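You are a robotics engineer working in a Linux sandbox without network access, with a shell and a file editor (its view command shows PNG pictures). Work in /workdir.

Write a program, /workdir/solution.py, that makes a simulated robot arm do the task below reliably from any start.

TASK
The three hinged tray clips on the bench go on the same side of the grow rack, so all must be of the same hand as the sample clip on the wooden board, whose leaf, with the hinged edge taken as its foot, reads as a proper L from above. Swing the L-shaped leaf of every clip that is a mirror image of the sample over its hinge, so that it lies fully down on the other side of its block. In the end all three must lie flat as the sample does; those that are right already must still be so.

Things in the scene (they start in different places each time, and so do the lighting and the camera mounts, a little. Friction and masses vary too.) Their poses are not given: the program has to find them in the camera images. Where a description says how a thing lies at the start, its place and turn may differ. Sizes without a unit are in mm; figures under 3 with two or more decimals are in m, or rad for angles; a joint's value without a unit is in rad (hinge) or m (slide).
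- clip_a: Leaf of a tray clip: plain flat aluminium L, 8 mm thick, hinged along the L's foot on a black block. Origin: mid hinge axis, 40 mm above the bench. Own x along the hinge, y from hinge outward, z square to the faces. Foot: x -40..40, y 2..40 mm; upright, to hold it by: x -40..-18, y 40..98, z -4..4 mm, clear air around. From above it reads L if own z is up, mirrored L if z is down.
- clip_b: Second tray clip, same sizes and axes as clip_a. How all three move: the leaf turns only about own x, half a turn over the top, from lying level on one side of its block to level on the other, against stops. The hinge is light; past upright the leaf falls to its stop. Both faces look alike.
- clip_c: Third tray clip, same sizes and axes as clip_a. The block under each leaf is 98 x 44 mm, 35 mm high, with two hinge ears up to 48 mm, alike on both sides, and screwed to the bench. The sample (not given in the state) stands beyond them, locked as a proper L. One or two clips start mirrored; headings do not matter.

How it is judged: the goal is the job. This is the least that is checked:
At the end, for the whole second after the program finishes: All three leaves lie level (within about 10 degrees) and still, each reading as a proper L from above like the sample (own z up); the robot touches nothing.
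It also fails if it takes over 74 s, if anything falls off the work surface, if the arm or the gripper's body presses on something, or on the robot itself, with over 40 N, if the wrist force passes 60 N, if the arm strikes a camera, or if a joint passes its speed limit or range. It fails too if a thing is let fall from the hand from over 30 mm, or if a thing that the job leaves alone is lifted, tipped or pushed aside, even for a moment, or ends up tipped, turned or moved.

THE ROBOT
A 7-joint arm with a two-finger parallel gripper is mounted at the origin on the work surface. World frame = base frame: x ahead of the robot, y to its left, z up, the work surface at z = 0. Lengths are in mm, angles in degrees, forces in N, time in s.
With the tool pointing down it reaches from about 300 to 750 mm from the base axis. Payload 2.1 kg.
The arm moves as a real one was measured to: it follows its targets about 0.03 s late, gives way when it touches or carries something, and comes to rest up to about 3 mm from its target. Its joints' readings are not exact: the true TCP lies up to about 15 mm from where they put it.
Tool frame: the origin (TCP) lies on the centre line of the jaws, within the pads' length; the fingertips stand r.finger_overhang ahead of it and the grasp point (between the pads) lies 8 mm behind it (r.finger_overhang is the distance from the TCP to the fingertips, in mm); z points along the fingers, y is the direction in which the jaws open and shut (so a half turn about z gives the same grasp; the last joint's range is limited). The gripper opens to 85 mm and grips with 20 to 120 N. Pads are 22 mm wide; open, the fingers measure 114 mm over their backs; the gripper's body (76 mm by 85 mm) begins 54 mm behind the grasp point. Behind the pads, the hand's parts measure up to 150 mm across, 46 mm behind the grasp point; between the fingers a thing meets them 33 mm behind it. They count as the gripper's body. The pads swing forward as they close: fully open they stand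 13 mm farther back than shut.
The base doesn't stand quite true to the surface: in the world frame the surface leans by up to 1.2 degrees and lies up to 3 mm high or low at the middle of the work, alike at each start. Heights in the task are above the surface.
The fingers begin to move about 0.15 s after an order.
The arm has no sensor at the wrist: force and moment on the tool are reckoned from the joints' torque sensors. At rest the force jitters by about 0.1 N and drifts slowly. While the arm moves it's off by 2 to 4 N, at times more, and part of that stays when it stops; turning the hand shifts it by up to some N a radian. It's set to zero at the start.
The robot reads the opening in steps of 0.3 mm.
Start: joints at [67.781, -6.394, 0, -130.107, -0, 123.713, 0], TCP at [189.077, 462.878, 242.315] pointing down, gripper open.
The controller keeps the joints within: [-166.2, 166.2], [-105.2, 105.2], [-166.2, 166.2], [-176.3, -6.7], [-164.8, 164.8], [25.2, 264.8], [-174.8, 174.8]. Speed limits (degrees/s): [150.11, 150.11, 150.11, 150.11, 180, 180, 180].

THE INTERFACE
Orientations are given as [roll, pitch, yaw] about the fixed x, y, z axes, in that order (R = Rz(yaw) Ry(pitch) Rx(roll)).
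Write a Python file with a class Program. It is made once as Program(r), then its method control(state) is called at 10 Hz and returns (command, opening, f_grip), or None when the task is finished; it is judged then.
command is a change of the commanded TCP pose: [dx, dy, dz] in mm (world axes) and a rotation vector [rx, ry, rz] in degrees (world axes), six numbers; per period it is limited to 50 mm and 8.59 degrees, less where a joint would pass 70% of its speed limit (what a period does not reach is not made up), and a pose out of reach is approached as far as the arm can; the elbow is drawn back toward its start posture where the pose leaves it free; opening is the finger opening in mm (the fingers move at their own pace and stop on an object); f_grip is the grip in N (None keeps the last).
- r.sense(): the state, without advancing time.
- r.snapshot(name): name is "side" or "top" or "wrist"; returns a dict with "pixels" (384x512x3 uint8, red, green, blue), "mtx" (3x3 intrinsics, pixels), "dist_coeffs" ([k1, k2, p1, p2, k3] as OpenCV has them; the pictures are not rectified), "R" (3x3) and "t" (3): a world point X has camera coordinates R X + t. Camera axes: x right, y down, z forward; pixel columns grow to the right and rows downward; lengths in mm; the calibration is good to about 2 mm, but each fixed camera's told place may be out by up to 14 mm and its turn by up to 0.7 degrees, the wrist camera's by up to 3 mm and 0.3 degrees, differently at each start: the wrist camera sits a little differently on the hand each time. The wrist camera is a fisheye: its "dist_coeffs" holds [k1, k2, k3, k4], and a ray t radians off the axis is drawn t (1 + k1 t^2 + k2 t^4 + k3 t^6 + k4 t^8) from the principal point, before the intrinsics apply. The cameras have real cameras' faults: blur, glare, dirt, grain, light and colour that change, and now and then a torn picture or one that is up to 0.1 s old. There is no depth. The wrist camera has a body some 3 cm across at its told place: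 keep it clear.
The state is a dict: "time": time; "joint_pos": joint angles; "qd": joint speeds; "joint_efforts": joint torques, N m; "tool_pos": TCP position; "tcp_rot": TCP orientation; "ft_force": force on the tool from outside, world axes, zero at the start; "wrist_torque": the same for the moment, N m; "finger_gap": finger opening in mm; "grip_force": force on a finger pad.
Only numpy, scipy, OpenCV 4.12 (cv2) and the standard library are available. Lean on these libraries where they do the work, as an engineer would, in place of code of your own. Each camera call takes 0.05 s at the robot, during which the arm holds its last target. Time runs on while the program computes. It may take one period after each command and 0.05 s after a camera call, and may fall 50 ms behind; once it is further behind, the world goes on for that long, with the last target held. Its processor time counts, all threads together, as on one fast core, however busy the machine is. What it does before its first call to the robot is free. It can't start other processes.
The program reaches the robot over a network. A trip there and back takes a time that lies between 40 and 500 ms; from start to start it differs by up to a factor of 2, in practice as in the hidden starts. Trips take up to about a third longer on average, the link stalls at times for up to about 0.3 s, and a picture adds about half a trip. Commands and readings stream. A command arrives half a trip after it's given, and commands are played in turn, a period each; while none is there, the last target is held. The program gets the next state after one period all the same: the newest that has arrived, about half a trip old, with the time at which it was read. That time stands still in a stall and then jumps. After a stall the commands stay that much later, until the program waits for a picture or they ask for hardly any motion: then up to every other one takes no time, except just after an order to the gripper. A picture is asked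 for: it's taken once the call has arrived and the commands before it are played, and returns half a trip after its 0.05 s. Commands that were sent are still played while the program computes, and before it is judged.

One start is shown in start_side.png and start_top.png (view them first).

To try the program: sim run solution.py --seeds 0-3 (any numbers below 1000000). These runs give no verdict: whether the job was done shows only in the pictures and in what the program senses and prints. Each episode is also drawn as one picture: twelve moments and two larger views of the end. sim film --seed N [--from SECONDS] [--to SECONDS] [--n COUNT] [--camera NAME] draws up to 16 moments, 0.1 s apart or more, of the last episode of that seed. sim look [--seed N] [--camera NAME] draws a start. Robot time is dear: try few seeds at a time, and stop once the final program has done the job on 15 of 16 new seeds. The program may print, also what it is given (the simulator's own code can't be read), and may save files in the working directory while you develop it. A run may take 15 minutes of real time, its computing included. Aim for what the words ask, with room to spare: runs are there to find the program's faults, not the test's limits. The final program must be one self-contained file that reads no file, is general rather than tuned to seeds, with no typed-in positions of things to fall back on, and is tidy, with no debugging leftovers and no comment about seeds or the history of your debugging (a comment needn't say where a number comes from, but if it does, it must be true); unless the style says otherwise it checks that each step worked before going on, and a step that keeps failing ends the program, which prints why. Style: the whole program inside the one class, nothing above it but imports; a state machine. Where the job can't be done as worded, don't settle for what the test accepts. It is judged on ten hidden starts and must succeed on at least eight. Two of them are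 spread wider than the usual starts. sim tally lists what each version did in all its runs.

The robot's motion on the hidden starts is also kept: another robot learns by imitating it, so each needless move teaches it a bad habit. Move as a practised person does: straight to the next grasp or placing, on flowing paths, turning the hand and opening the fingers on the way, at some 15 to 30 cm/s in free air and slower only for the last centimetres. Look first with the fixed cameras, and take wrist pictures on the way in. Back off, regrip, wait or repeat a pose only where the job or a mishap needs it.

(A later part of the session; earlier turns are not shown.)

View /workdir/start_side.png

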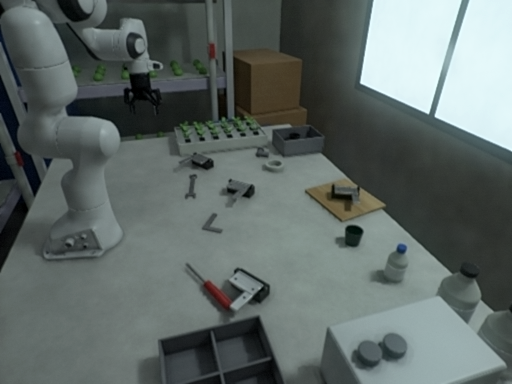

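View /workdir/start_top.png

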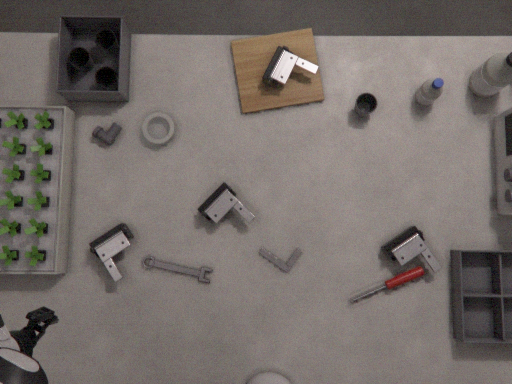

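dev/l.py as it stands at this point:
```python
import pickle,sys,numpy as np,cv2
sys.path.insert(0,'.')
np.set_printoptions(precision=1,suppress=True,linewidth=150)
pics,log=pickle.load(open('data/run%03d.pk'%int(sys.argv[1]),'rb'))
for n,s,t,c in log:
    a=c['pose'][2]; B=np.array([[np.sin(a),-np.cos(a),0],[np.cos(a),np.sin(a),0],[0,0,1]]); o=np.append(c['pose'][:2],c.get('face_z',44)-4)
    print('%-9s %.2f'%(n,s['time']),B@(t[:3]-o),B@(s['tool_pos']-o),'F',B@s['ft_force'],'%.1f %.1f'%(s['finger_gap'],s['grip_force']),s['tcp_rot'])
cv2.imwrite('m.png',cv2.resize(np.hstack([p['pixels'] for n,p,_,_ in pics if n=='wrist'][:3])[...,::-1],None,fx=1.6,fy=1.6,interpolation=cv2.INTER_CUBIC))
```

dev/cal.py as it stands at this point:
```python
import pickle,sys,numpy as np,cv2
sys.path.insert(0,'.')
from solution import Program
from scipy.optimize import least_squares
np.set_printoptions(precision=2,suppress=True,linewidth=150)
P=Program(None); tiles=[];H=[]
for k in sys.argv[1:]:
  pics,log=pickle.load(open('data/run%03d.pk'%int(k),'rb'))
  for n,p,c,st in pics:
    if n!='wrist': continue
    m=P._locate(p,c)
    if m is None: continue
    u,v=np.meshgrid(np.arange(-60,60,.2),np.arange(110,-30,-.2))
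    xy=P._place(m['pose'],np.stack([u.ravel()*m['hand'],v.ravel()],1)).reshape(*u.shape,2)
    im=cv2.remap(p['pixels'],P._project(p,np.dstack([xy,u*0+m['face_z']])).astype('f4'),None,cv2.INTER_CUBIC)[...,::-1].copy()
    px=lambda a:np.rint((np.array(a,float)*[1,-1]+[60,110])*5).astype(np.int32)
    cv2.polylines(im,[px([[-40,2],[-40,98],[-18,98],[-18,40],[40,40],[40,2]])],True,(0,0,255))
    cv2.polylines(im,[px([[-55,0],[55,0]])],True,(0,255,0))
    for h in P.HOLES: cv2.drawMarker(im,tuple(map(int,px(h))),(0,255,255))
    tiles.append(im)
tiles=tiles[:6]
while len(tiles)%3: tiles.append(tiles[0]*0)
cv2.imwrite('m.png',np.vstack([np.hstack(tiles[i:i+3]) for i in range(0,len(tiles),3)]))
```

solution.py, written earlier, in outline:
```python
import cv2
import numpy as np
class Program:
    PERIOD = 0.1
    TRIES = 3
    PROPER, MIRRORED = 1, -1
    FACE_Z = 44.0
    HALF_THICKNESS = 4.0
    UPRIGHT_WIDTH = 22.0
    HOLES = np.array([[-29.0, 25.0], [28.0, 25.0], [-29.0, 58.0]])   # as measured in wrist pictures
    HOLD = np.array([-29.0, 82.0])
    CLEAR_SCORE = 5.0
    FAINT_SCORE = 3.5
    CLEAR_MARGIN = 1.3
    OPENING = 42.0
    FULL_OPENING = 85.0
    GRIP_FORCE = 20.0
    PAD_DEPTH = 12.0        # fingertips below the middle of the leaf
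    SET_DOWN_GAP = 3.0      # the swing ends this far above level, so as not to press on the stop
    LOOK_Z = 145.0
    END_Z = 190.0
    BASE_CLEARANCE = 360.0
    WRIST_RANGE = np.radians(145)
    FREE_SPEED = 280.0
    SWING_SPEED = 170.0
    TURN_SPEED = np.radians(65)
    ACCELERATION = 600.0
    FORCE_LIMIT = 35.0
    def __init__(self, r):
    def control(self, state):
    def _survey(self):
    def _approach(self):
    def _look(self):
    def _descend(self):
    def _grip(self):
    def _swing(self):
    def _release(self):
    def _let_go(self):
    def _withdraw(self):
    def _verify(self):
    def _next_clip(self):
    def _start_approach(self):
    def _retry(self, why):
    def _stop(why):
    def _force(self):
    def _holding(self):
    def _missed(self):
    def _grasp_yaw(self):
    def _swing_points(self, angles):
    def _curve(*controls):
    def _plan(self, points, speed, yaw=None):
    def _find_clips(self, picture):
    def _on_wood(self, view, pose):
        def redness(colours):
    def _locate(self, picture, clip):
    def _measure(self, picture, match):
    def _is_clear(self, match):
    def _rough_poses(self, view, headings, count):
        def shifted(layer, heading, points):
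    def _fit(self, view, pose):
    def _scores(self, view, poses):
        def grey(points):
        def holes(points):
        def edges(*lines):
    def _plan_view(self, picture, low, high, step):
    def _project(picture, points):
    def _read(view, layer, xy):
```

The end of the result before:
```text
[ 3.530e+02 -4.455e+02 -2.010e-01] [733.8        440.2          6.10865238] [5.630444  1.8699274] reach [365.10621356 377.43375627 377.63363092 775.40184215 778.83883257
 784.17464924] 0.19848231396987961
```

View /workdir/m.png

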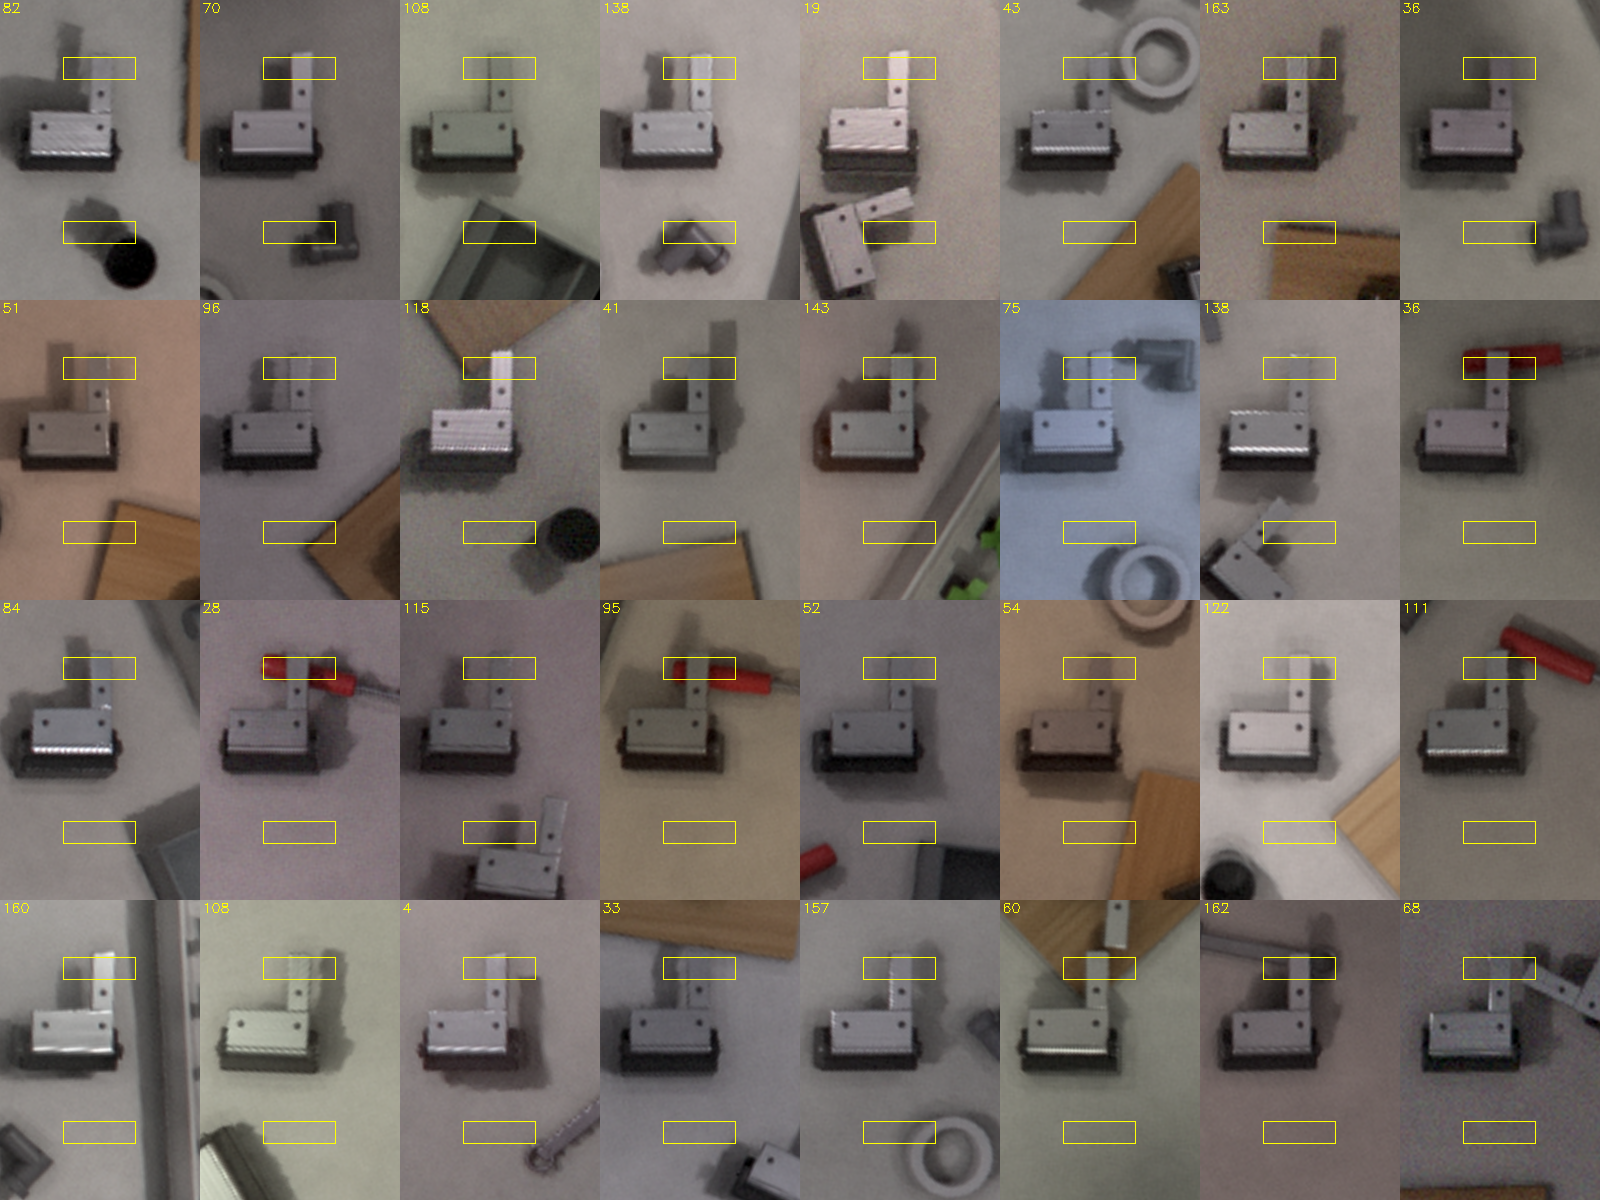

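```bash
cd /workdir; cat > dev/t3.py <<'E'
import pickle,numpy as np,cv2,time,sys
sys.path.insert(0,'.')
from solution import Program
v=Program(None); p=pickle.load(open('data/probe.pk','rb'))[0][1]
D={}
im=np.full((800,1200,3),255,'u1')
for i in list(range(1,7))+list(range(9,169)):
    p['pixels']=cv2.imread(f'pics/look_{i}.png')[...,::-1].copy()
    f=D[i-1 if i<7 else i-3]=v._find_clips(p)
    for x in f:
        cv2.circle(im,(int(600-x['pose'][1]),int(900-x['pose'][0])),4,(0,0,255) if x['hand']<0 else (0,150,0),-1)
for r in (300,400,500,600,700,750): cv2.circle(im,(600,900),r,(180,180,180))
cv2.imwrite('m.png',im); pickle.dump(D,open('dev/D.pk','wb'))
R=[(np.linalg.norm(v._place(x['pose'],[(29,82),(29,-82)]),axis=1).round().tolist(),s) for s,f in D.items() for x in f if x['hand']<0]
print(sorted(R,key=lambda r:-max(r[0]))[:12])
d=sorted((round(float(np.linalg.norm(a['pose'][:2]-b['pose'][:2]))),s,a['hand'],b['hand']) for s,f in D.items() for k,a in enumerate(f) for b in f[:k]);print(d[:25])
E
python3 dev/t3.py; cat solution.py dev/wrap.py > dev/rec.py; sim run dev/rec.py --seeds 105;  sim run dev/rec.py --seeds 79; sim run dev/rec.py --seeds 16
```

View /workdir/m.png

```text
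[([784.0, 711.0], 115), ([779.0, 624.0], 101), ([775.0, 620.0], 81), ([619.0, 770.0], 141), ([650.0, 769.0], 157), ([766.0, 604.0], 124), ([765.0, 646.0], 162), ([600.0, 763.0], 48), ([617.0, 760.0], 119), ([595.0, 755.0], 147), ([595.0, 752.0], 12), ([588.0, 752.0], 92)]
[(111, 16, -1, 1), (134, 105, -1, 1), (140, 123, -1, 1), (142, 61, -1, 1), (145, 135, -1, 1), (147, 13, 1, 1), (148, 112, -1, -1), (149, 76, 1, 1), (152, 77, -1, 1), (155, 85, 1, 1), (155, 88, -1, 1), (165, 119, 1, -1), (166, 65, -1, 1), (168, 74, 1, 1), (169, 22, -1, 1), (177, 138, 1, 1), (177, 145, 1, -1), (179, 58, -1, 1), (181, 43, -1, 1), (185, 30, -1, -1), (185, 41, 1, -1), (185, 98, -1, 1), (188, 36, -1, 1), (191, 96, -1, 1), (192, 118, -1, 1)]
seed 105: stopped at 14.32 s: the force at the wrist passed 60 N (14.32 s, 0.67 s of it while the program computed)
  peaks (forces smoothed over 0.04 s; joint_speed as a share of its limit): {'wrist_N': 60.04, 'joint_speed': 0.35}
  printed:
    [([546.5, 218.5, 0.89], 8.4, 3.7), ([554.5, 84.2, 5.08], 7.2, -2.4), ([430.5, -393.4, 0.46], 7.0, -3.4)]
      locate 4 {'pose': [541.9, 68.4, 5.11], 'score': 8.1, 'margin': 2.81, 'hand': -1.0}
      measure ([543.896, 68.758, -1.218], 46.9)
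      locate 4 {'pose': [424.2, -418.1, 0.47], 'score': 6.66, 'margin': 2.64, 'hand': -1.0}
      measure ([423.392, -418.057, 0.497], 46.4)
    Trying again: the leaf does not swing freely
seed 105 drawn, picture: /workdir/pics/film_5_105.png
1 run
seed 79: ran (12.07 s, 0.66 s of it while the program computed)
  peaks (forces smoothed over 0.04 s; joint_speed as a share of its limit): {'wrist_N': 37.43, 'joint_speed': 0.29}
  printed:
    [([366.5, -276.5, 3.05], 8.2, 3.6), ([649.0, -105.5, 1.86], 7.6, -3.0), ([609.7, 188.9, 0.44], 7.3, 3.2)]
      locate 4 {'pose': [662.7, -110.2, 1.85], 'score': 7.96, 'margin': 3.78, 'hand': -1.0}
      measure ([662.01, -110.148, 1.851], 45.8)
    Trying again: the leaf does not swing freely
      locate 4 {'pose': [661.41, -111.65, 4.96], 'score': 6.78, 'margin': 2.49, 'hand': 1.0}
      locate 4 {'pose': [661.91, -112.45, 4.96], 'score': 6.71, 'margin': 2.3, 'hand': 1.0}
      locate 5 {'pose': [366.5, -277.0, 3.05], 'score': 8.21, 'margin': 3.5, 'hand': 1.0}
      locate 5 {'pose': [609.9, 189.1, 0.44], 'score': 7.23, 'margin': 3.17, 'hand': 1.0}
    Done: all three leaves lie as a proper L
    approach@0.0(4N) look@4.0(4N) descend@4.1(5N) grip@5.3(2N) swing@5.5(33N) let_go@7.5(38N) approach@7.8(4N) look@9.5(1N) withdraw@9.6(4N) nd@10.5(2N)
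    saved 2
seed 79 drawn, picture: /workdir/pics/film_6_79.png
1 run
seed 16: ran (16.32 s, 0.25 s of it while the program computed)
  peaks (forces smoothed over 0.04 s; joint_speed as a share of its limit): {'wrist_N': 19.8, 'joint_speed': 0.37}
  printed:
    [([441.7, -212.7, 4.55], 8.2, -3.3), ([500.0, -115.7, 3.29], 8.2, 3.0), ([441.5, 320.2, 0.37], 7.7, -3.5)]
      locate 4 {'pose': [459.9, 333.9, 0.47], 'score': 7.5, 'margin': 3.05, 'hand': -1.0}
      measure ([457.502, 335.187, 0.401], 51.5)
      locate 4 {'pose': [458.6, -198.9, 4.59], 'score': 7.47, 'margin': 2.7, 'hand': -1.0}
      measure ([458.195, -200.451, -1.724], 47.6)
      locate 4 {'pose': [459.99, -201.15, 1.4], 'score': 8.21, 'margin': 3.43, 'hand': 1.0}
      locate 5 None
      locate 5 {'pose': [442.3, 319.39, 3.51], 'score': 7.16, 'margin': 3.11, 'hand': 1.0}
    Done: all three leaves lie as a proper L (1 out of sight at the end)
    approach@0.0(5N) look@2.5(5N) descend@2.6(6N) grip@3.9(3N) swing@4.1(21N) release@6.1(18N) approach@6.4(4N) look@9.3(1N) descend@9.4(3N) grip@10.8(2N) swing@11.0(18N) release@13.0(19N) withdraw@13.3(6N) nd@14.6(1N)
    saved 3
seed 16 drawn, picture: /workdir/pics/film_7_16.png
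1 run
```

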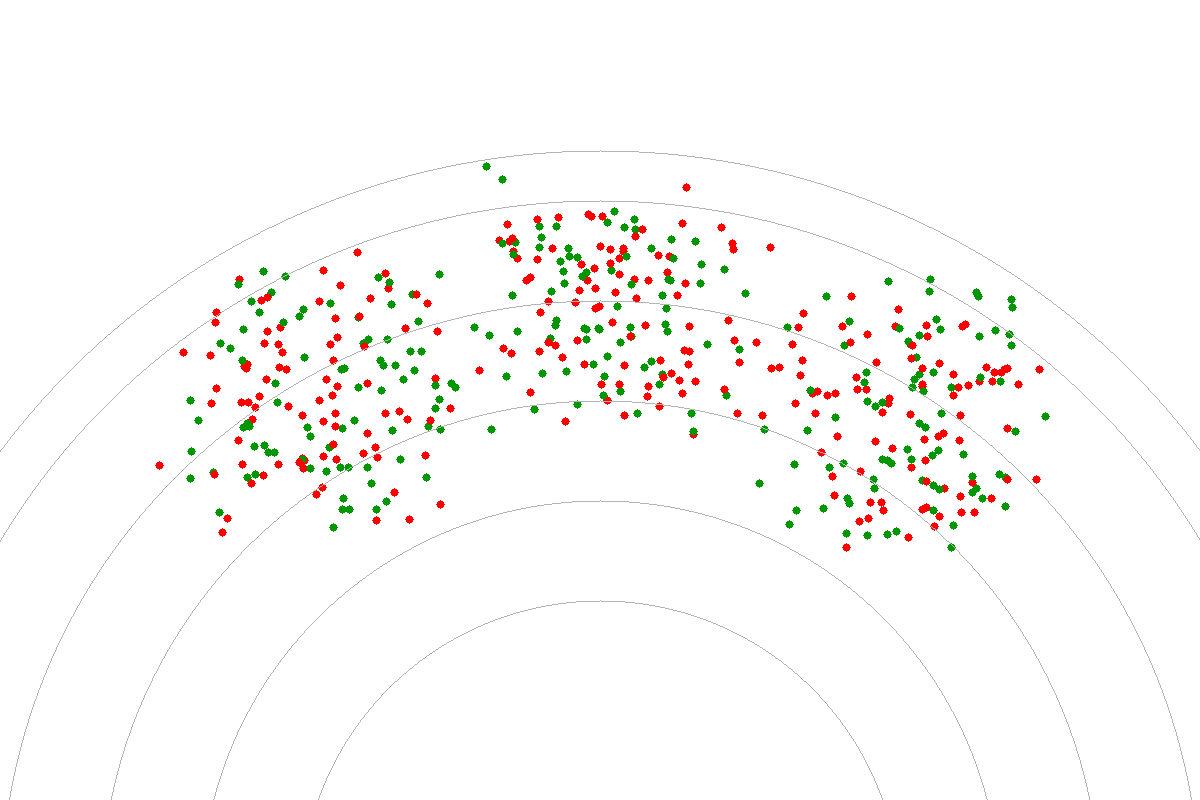

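View /workdir/pics/film_5_105.png

View /workdir/pics/film_6_79.png

View /workdir/pics/film_7_16.png

```bash
cd /workdir; python3 dev/l.py 2 | grep -E "grip|swing|let_go"; python3 dev/l.py 3 | grep -E "grip|swing|release"; python3 dev/cal.py 2 3
```

View /workdir/m.png

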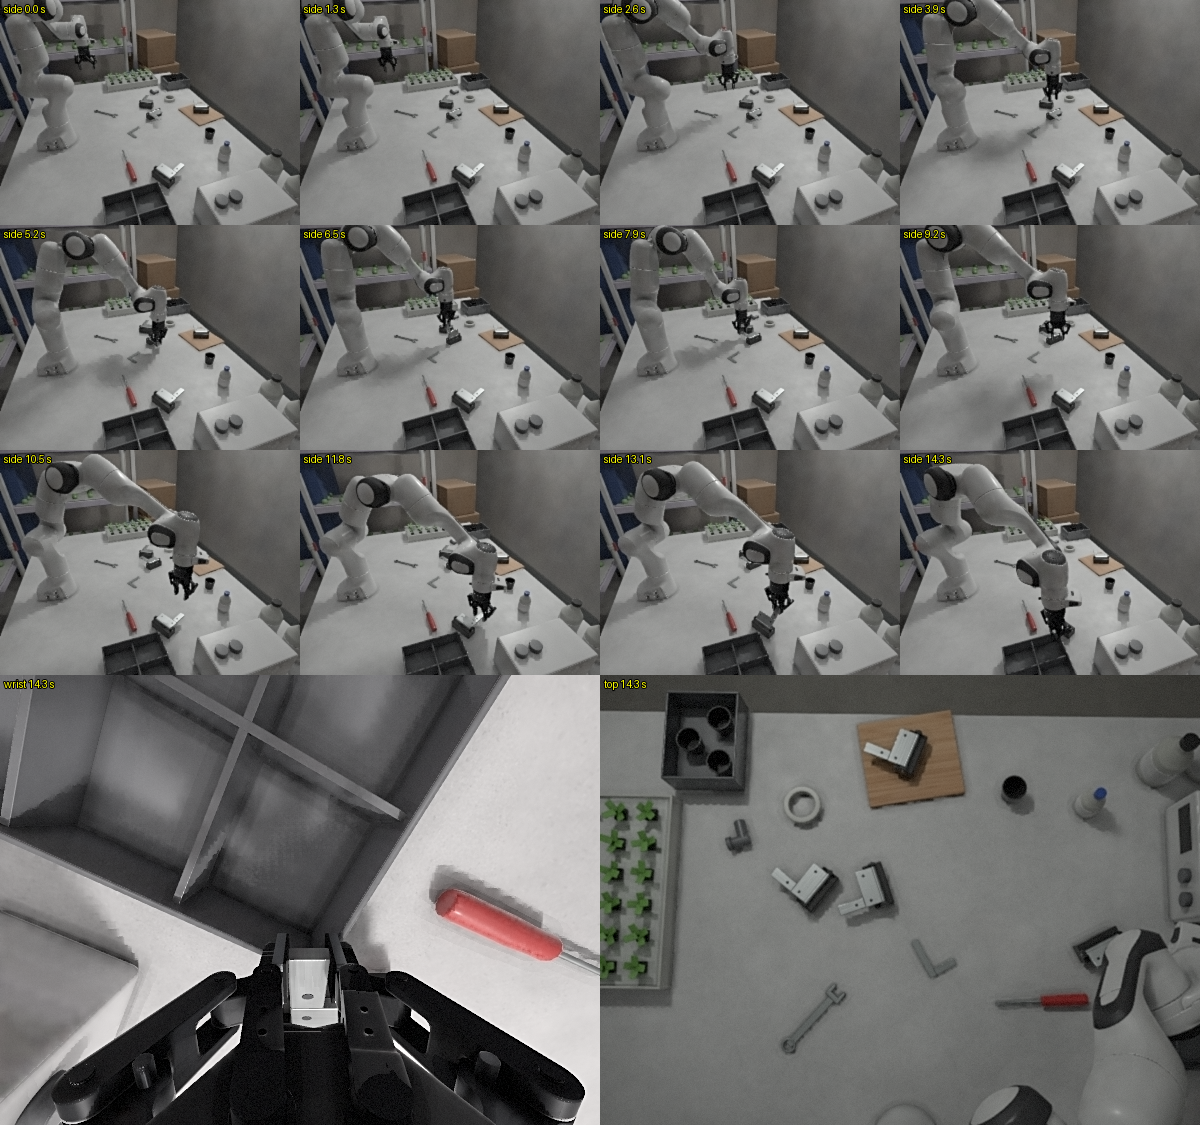

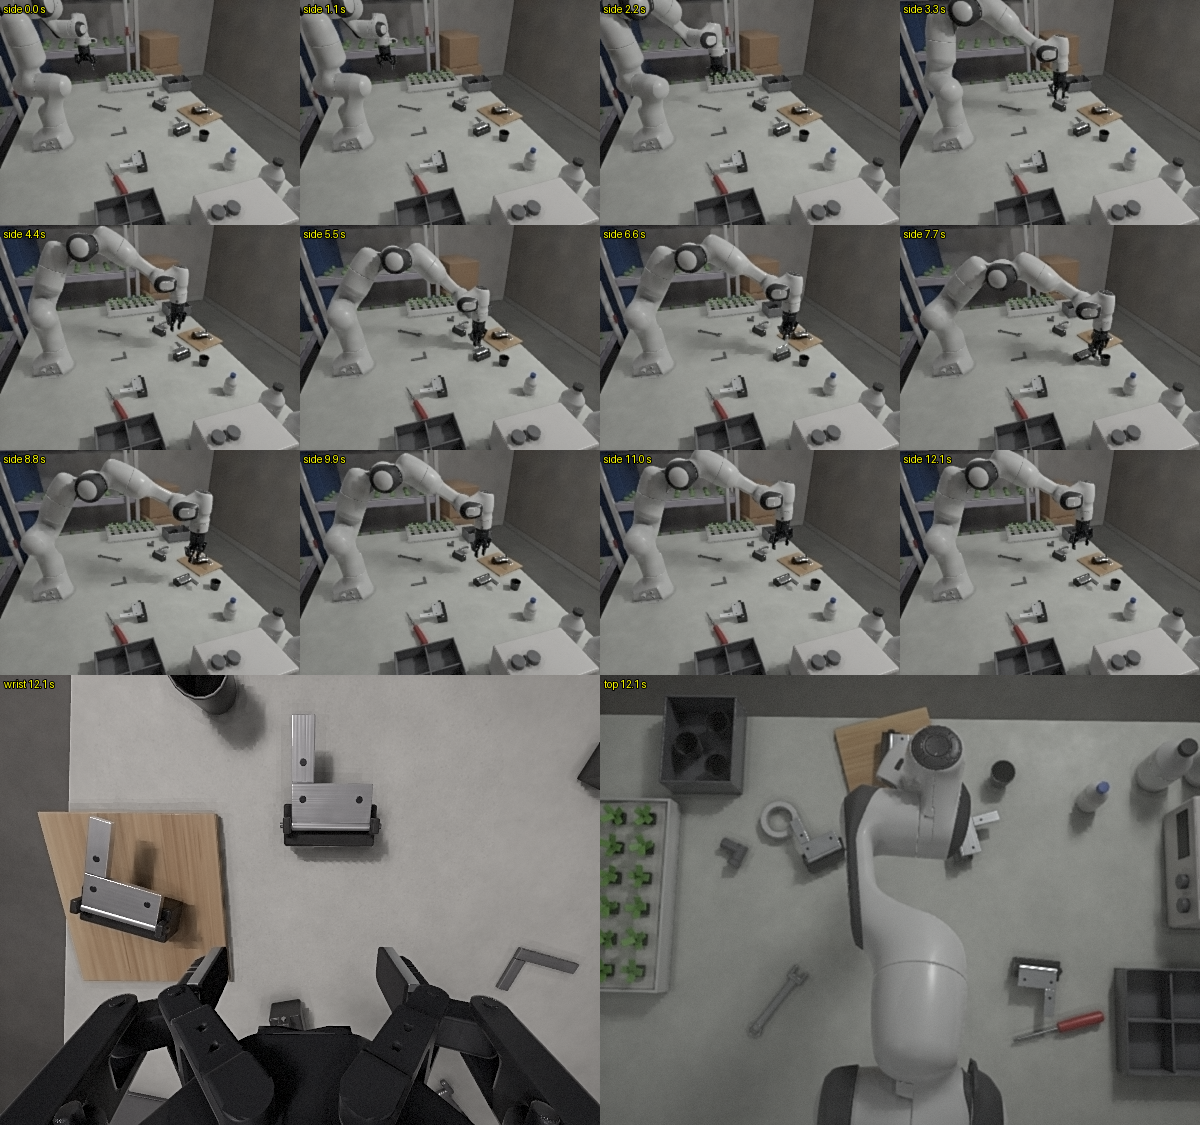

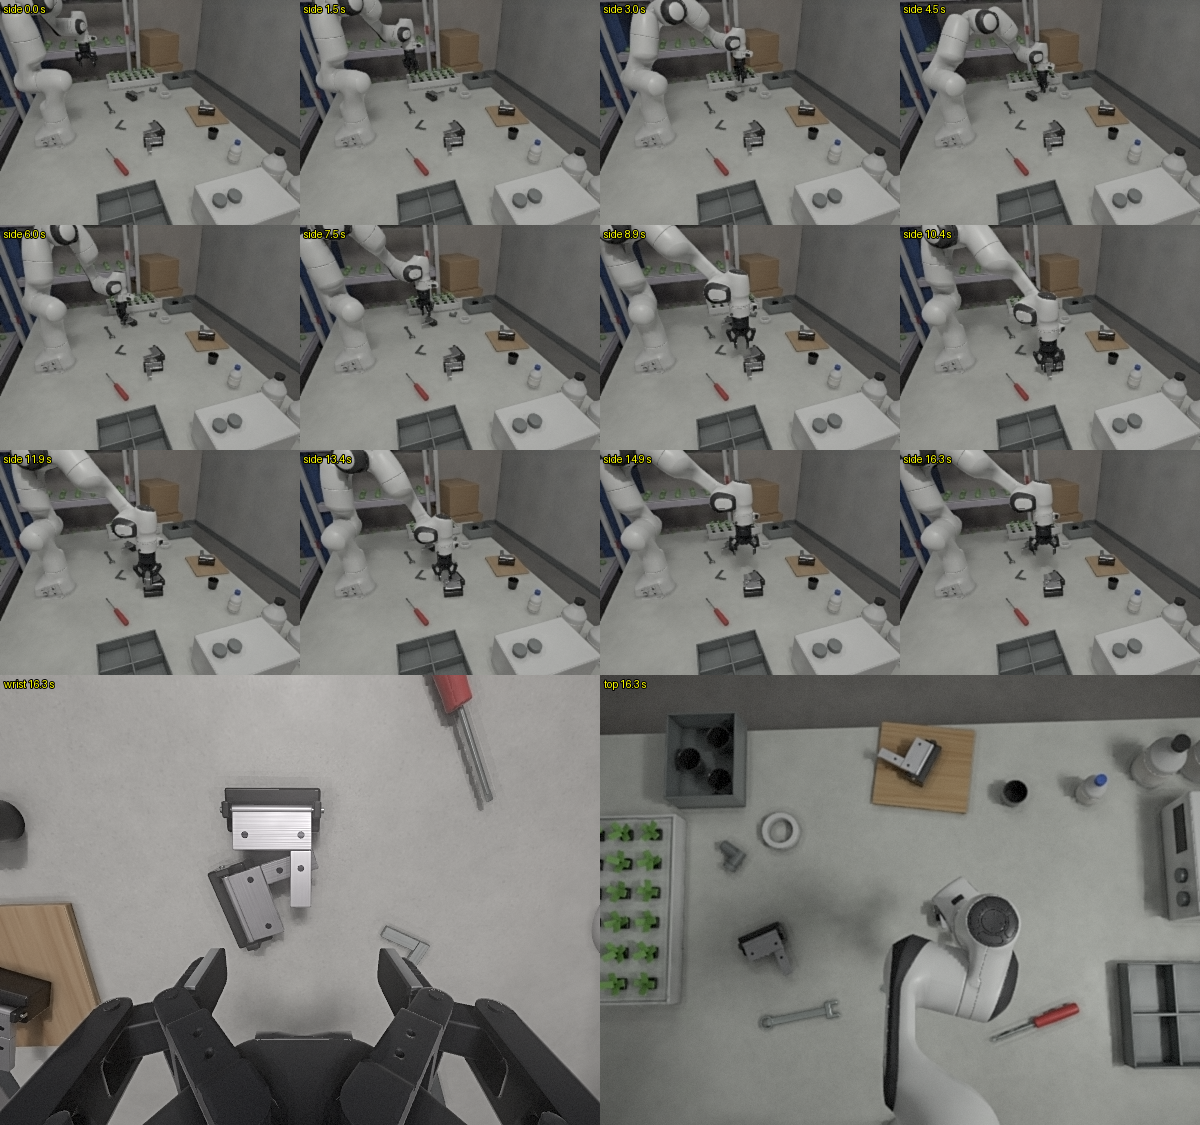

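```text
_grip     5.32 [29. 82. -1.] [28.9 82.6 -1.8] F [0.5 1.6 0.9] 42.0 0.0 [179.9   0.  106. ]
_grip     5.42 [29. 82. -1.] [29.8 82.2 -1.2] F [-0.9  0.7  0.6] 30.0 0.0 [179.8   0.  106. ]
_swing    5.51 [29.  82.  -0.5] [28.9 82.3 -0.8] F [-1.7 -1.1  2.1] 21.6 24.9 [-180.    0.  106.]
_swing    5.62 [29.  81.9  3.7] [29.  82.2 -0.7] F [ 0.7  0.2 -0.6] 21.6 24.9 [180.   -0.  106.1]
_swing    5.72 [29.  80.7 13.4] [29.  82.1 -0.7] F [-0.2  1.  -1.5] 21.6 24.9 [180.    0.  106.1]
_swing    5.82 [29.  76.9 27.4] [29.2 82.   1.4] F [-1.1  3.7 -5.2] 21.6 24.5 [180.   0. 106.]
_swing    5.91 [29.  69.7 42.1] [29.2 81.4  8.6] F [-2.4  3.6 -6.7] 21.6 24.6 [180.  -0. 106.]
_swing    6.02 [29.  59.8 55.1] [29.1 77.4 26. ] F [-1.7  4.  -5.8] 21.6 24.8 [179.9   0.  106. ]
_swing    6.12 [29.  47.5 65.9] [28.8 69.2 43.6] F [-2.3  3.9 -3.8] 21.6 25.3 [179.8   0.1 105.8]
_swing    6.22 [29.  33.3 73.9] [28.8 59.6 56. ] F [-0.5  5.8 -3.6] 21.6 25.9 [179.8  -0.1 105.8]
_swing    6.31 [29.  17.7 79.1] [28.7 50.3 64.7] F [-1.3  7.9 -1.2] 21.6 26.4 [179.9  -0.3 105.8]
_swing    6.42 [29.   1.5 81. ] [28.4 35.4 74.4] F [-1.   8.7 -3.2] 21.6 26.7 [179.9  -0.2 105.8]
_swing    6.51 [ 29.  -14.8  79.6] [28.1 20.1 80.5] F [-1.1  7.7  0.5] 21.6 27.2 [179.8  -0.2 105.8]
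_swing    6.61 [ 29.  -30.5  75.1] [28.   3.9 83.4] F [-2.4  7.7  4.4] 21.6 27.8 [179.8  -0.3 105.8]
_swing    6.72 [ 29.  -45.   67.5] [ 27.7 -14.   83. ] F [-2.3  6.4  6.6] 21.6 28.4 [179.9  -0.2 105.8]
_swing    6.82 [ 29.  -57.7  57.3] [ 27.4 -31.2  79. ] F [-3.2  5.5  8.8] 21.6 28.8 [179.9  -0.1 105.8]
_swing    6.92 [ 29.  -68.1  44.7] [ 27.2 -47.4  71.4] F [-4.   1.7 10.4] 21.6 29.1 [179.9   0.  105.8]
_swing    7.02 [ 29.  -75.8  30.2] [ 27.  -61.1  61. ] F [-1.9  2.  10.7] 21.6 29.1 [180.    0.1 105.8]
_swing    7.12 [ 29.  -80.1  16.3] [ 26.8 -72.6  47.8] F [-2.7 -1.7 10.2] 21.6 28.9 [180.    0.2 105.8]
_swing    7.22 [ 29.  -81.6   6.7] [ 26.7 -81.4  32.3] F [-2.1 -3.6  6.2] 21.6 28.4 [180.    0.4 105.8]
_swing    7.31 [ 29.  -81.9   2.5] [ 27.  -84.9  22.3] F [-12.6   1.5  26. ] 21.6 43.0 [180.    0.3 105.9]
_swing    7.41 [ 29.  -81.9   2. ] [ 26.7 -84.8  22.2] F [-12.    3.6  31.1] 21.6 46.7 [-179.9    0.2  106. ]
_let_go   7.52 [ 29.  -81.9   2. ] [ 26.6 -84.8  22. ] F [-12.1   4.5  34.9] 21.6 48.2 [-179.8    0.2  106. ]
_let_go   7.61 [ 29.  -81.9   2. ] [ 26.6 -84.9  21.9] F [-12.4   4.9  35.9] 21.6 48.8 [-179.9    0.2  106. ]
_let_go   7.72 [ 29.  -81.9   2. ] [ 30.1 -83.5  19.8] F [2.3 1.5 8.8] 33.6 0.7 [179.7   0.2 106. ]
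_grip     3.88 [29. 82. -1.] [29.1 81.5 -1.4] F [-1.1 -2.1  1.2] 42.0 0.0 [179.9   0.1  22.8]
_grip     3.99 [29. 82. -1.] [28.8 81.9 -1.5] F [-1.6 -2.8  0.9] 35.0 0.0 [180.    0.   22.8]
_swing    4.08 [29.  82.  -0.5] [29.  82.3 -1.2] F [ 1.  -2.5  4. ] 21.6 20.5 [180.    0.   22.9]
_swing    4.19 [29.  81.9  3.7] [29.2 82.3 -1.1] F [ 0.3 -2.7  0.2] 21.6 25.5 [-180.     0.    22.9]
_swing    4.29 [29.  80.7 13.4] [29.2 82.4 -1.1] F [-0.3 -2.9 -0.4] 21.6 25.4 [-180.     0.    22.9]
_swing    4.38 [29.  76.9 27.4] [29.2 82.5 -0.1] F [ 0.6 -4.9 -4.1] 21.6 25.1 [180.    0.   22.9]
_swing    4.49 [29.  69.7 42.1] [29.2 82.3  5.9] F [ 0.2 -3.6 -5.9] 21.6 25.0 [180.   -0.1  22.9]
_swing    4.59 [29.  59.8 55.1] [29.4 80.1 19.8] F [ 0.6 -3.8 -5.4] 21.6 25.0 [180.   -0.1  22.9]
_swing    4.68 [29.  47.5 65.9] [29.6 74.3 36.2] F [ 0.5 -4.  -5.2] 21.6 25.1 [180.    0.   22.9]
_swing    4.79 [29.  33.3 73.9] [29.7 64.4 52.3] F [ 1.4 -0.9 -6. ] 21.6 25.4 [-180.    -0.    22.9]
_swing    4.89 [29.  17.7 79.1] [29.8 54.2 63.2] F [ 0.7 -1.2 -3.5] 21.6 25.7 [-179.9   -0.2   22.8]
_swing    4.99 [29.   1.5 81. ] [29.8 41.4 72.7] F [ 0.   0.9 -2.1] 21.6 26.0 [-179.9   -0.2   22.8]
_swing    5.09 [ 29.  -14.8  79.6] [29.7 26.3 80.1] F [-0.5  2.5 -0.2] 21.6 26.3 [-179.9   -0.2   22.8]
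_swing    5.19 [ 29.  -30.5  75.1] [29.6 10.7 84.3] F [-0.8  3.6  3.4] 21.6 26.8 [-179.9   -0.3   22.9]
_swing    5.29 [ 29.  -45.   67.5] [29.5 -5.2 85.5] F [1.6 2.8 8.6] 21.6 27.5 [-179.9   -0.4   22.9]
_swing    5.39 [ 29.  -57.7  57.3] [ 29.3 -21.5  83.6] F [ 0.4  1.4 13.7] 21.6 28.4 [-179.8   -0.4   22.9]
_swing    5.49 [ 29.  -68.1  44.7] [ 29.1 -38.2  78.2] F [ 0.3 -2.6 17. ] 21.6 29.4 [-179.8   -0.2   22.9]
_swing    5.59 [ 29.  -75.8  30.2] [ 28.7 -55.   68.2] F [ 1.3 -9.2 18.8] 21.6 30.0 [-179.9    0.3   23. ]
_swing    5.69 [ 29.  -80.1  16.3] [ 28.3 -70.   53.7] F [ -0.9 -10.8  14. ] 21.6 29.7 [-179.9    0.7   23. ]
_swing    5.79 [ 29.  -81.6   6.7] [ 27.9 -80.7  37.1] F [ -3.2 -12.3   9.4] 21.6 29.3 [180.    0.8  23.1]
_swing    5.89 [ 29.  -81.9   2.5] [ 27.6 -86.9  20.5] F [ -4.1 -11.7   6.3] 21.6 28.9 [179.9   0.9  23.1]
_swing    5.99 [ 29.  -81.9   2. ] [ 27.3 -89.3   7.3] F [ -4.9 -13.6   5.1] 21.6 28.6 [179.8   0.9  23.1]
_release  6.09 [ 29.  -81.9   2. ] [ 27.2 -89.7   0.8] F [ -3.4 -14.    4.2] 21.6 28.5 [179.8   0.9  23. ]
_release  6.19 [ 29.  -81.9   2. ] [ 27.2 -89.7   0.4] F [ -3.8 -16.7   4.8] 21.6 28.4 [179.8   0.9  23. ]
_release  6.29 [ 29.  -81.9   2. ] [ 27.3 -86.    1.6] F [-1.9 -4.5 -1.2] 28.6 0.0 [180.    0.4  22.9]
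_grip     10.78 [29. 82. -1.] [29.8 81.6 -0.6] F [-0.2  0.7  0.2] 42.0 0.0 [-180.     0.2   81.1]
_grip     10.88 [29. 82. -1.] [29.  81.3 -0.8] F [1.5 0.1 1.8] 35.0 0.0 [179.9   0.1  81.1]
_swing    10.98 [29.  82.  -0.5] [29.9 81.4 -1.1] F [  0.8 -10.6  13.9] 21.6 25.8 [-179.9   -0.    81.2]
_swing    11.08 [29.  81.9  3.7] [29.7 81.3 -0.5] F [ 0.8  0.5 -2.3] 21.6 23.5 [-180.    -0.1   81.2]
_swing    11.18 [29.  80.7 13.4] [29.7 81.3 -0.7] F [ 1.6 -0.   0.1] 21.6 23.9 [-180.    -0.    81.2]
_swing    11.28 [29.  76.9 27.4] [29.5 81.4  0.3] F [ 1.  -0.4 -4.9] 21.6 23.4 [-180.     0.    81.2]
_swing    11.38 [29.  69.7 42.1] [29.4 81.1  5.8] F [ 2.8 -0.1 -6.7] 21.6 23.2 [-179.9    0.1   81.2]
_swing    11.48 [29.  59.8 55.1] [29.3 78.7 19.7] F [ 1.7  1.4 -5.7] 21.6 23.3 [-180.     0.1   81.2]
_swing    11.58 [29.  47.5 65.9] [29.2 71.6 37.5] F [ 2.  -0.6 -8.4] 21.6 23.9 [180.   -0.1  81.2]
_swing    11.68 [29.  33.3 73.9] [29.  62.5 50.7] F [ 2.   2.9 -5.8] 21.6 25.1 [180.   -0.1  81.3]
_swing    11.78 [29.  17.7 79.1] [28.8 50.9 61.7] F [ 1.   3.7 -7.7] 21.6 27.0 [179.9   0.   81.3]
_swing    11.88 [29.   1.5 81. ] [28.7 39.2 69.3] F [-0.2  3.1 -7.1] 21.6 28.6 [180.    0.1  81.3]
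_swing    11.98 [ 29.  -14.8  79.6] [28.4 22.5 76.2] F [ 1.1  4.3 -4.8] 21.6 29.9 [179.9   0.1  81.3]
_swing    12.07 [ 29.  -30.5  75.1] [28.3  7.8 79.1] F [ 1.4  5.5 -3.4] 21.6 30.3 [179.9   0.1  81.3]
_swing    12.18 [ 29.  -45.   67.5] [28.1 -9.1 79.3] F [-0.3  5.7 -2.9] 21.6 30.2 [180.    0.1  81.3]
_swing    12.28 [ 29.  -57.7  57.3] [ 28.  -24.6  76.5] F [-0.5  6.9 -1.8] 21.6 30.2 [-180.     0.1   81.3]
_swing    12.38 [ 29.  -68.1  44.7] [ 28.  -38.3  71.4] F [-2.8  5.9  0. ] 21.6 30.0 [179.9   0.2  81.3]
_swing    12.48 [ 29.  -75.8  30.2] [ 27.9 -53.2  62.3] F [-1.8  4.9  3.1] 21.6 29.9 [179.8   0.2  81.3]
_swing    12.57 [ 29.  -80.1  16.3] [ 27.8 -64.7  51.9] F [-0.6  2.6  3.3] 21.6 29.7 [179.9   0.2  81.4]
_swing    12.68 [ 29.  -81.6   6.7] [ 27.8 -75.8  36.8] F [-2.  -0.4  5. ] 21.6 29.4 [179.9   0.1  81.4]
_swing    12.78 [ 29.  -81.9   2.5] [ 27.7 -82.8  21.9] F [-2.8 -4.7  5. ] 21.6 29.2 [179.9   0.   81.4]
_swing    12.88 [ 29.  -81.9   2. ] [ 27.7 -86.2   9.5] F [ 0.1 -6.   5.5] 21.6 29.2 [179.9  -0.   81.4]
_release  12.98 [ 29.  -81.9   2. ] [ 27.6 -86.8   6.3] F [ 5.2 -5.5 17.5] 21.6 30.7 [179.8  -0.   81.3]
_release  13.08 [ 29.  -81.9   2. ] [ 27.7 -86.6   7.3] F [ 1.1 -5.8  9.9] 21.6 29.8 [179.8  -0.1  81.3]
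_release  13.18 [ 29.  -81.9   2. ] [ 28.1 -85.9   6.3] F [-0.3 -1.1  1.8] 27.4 0.0 [179.9  -0.1  81.2]
Traceback (most recent call last):
  File "/workdir/dev/cal.py", line 15, in <module>
    im=cv2.remap(p['pixels'],P._project(p,np.dstack([xy,u*0+m['face_z']])).astype('f4'),None,cv2.INTER_CUBIC)[...,::-1].copy()
                                                            ~^^^^^^^^^^
KeyError: 'face_z'
```

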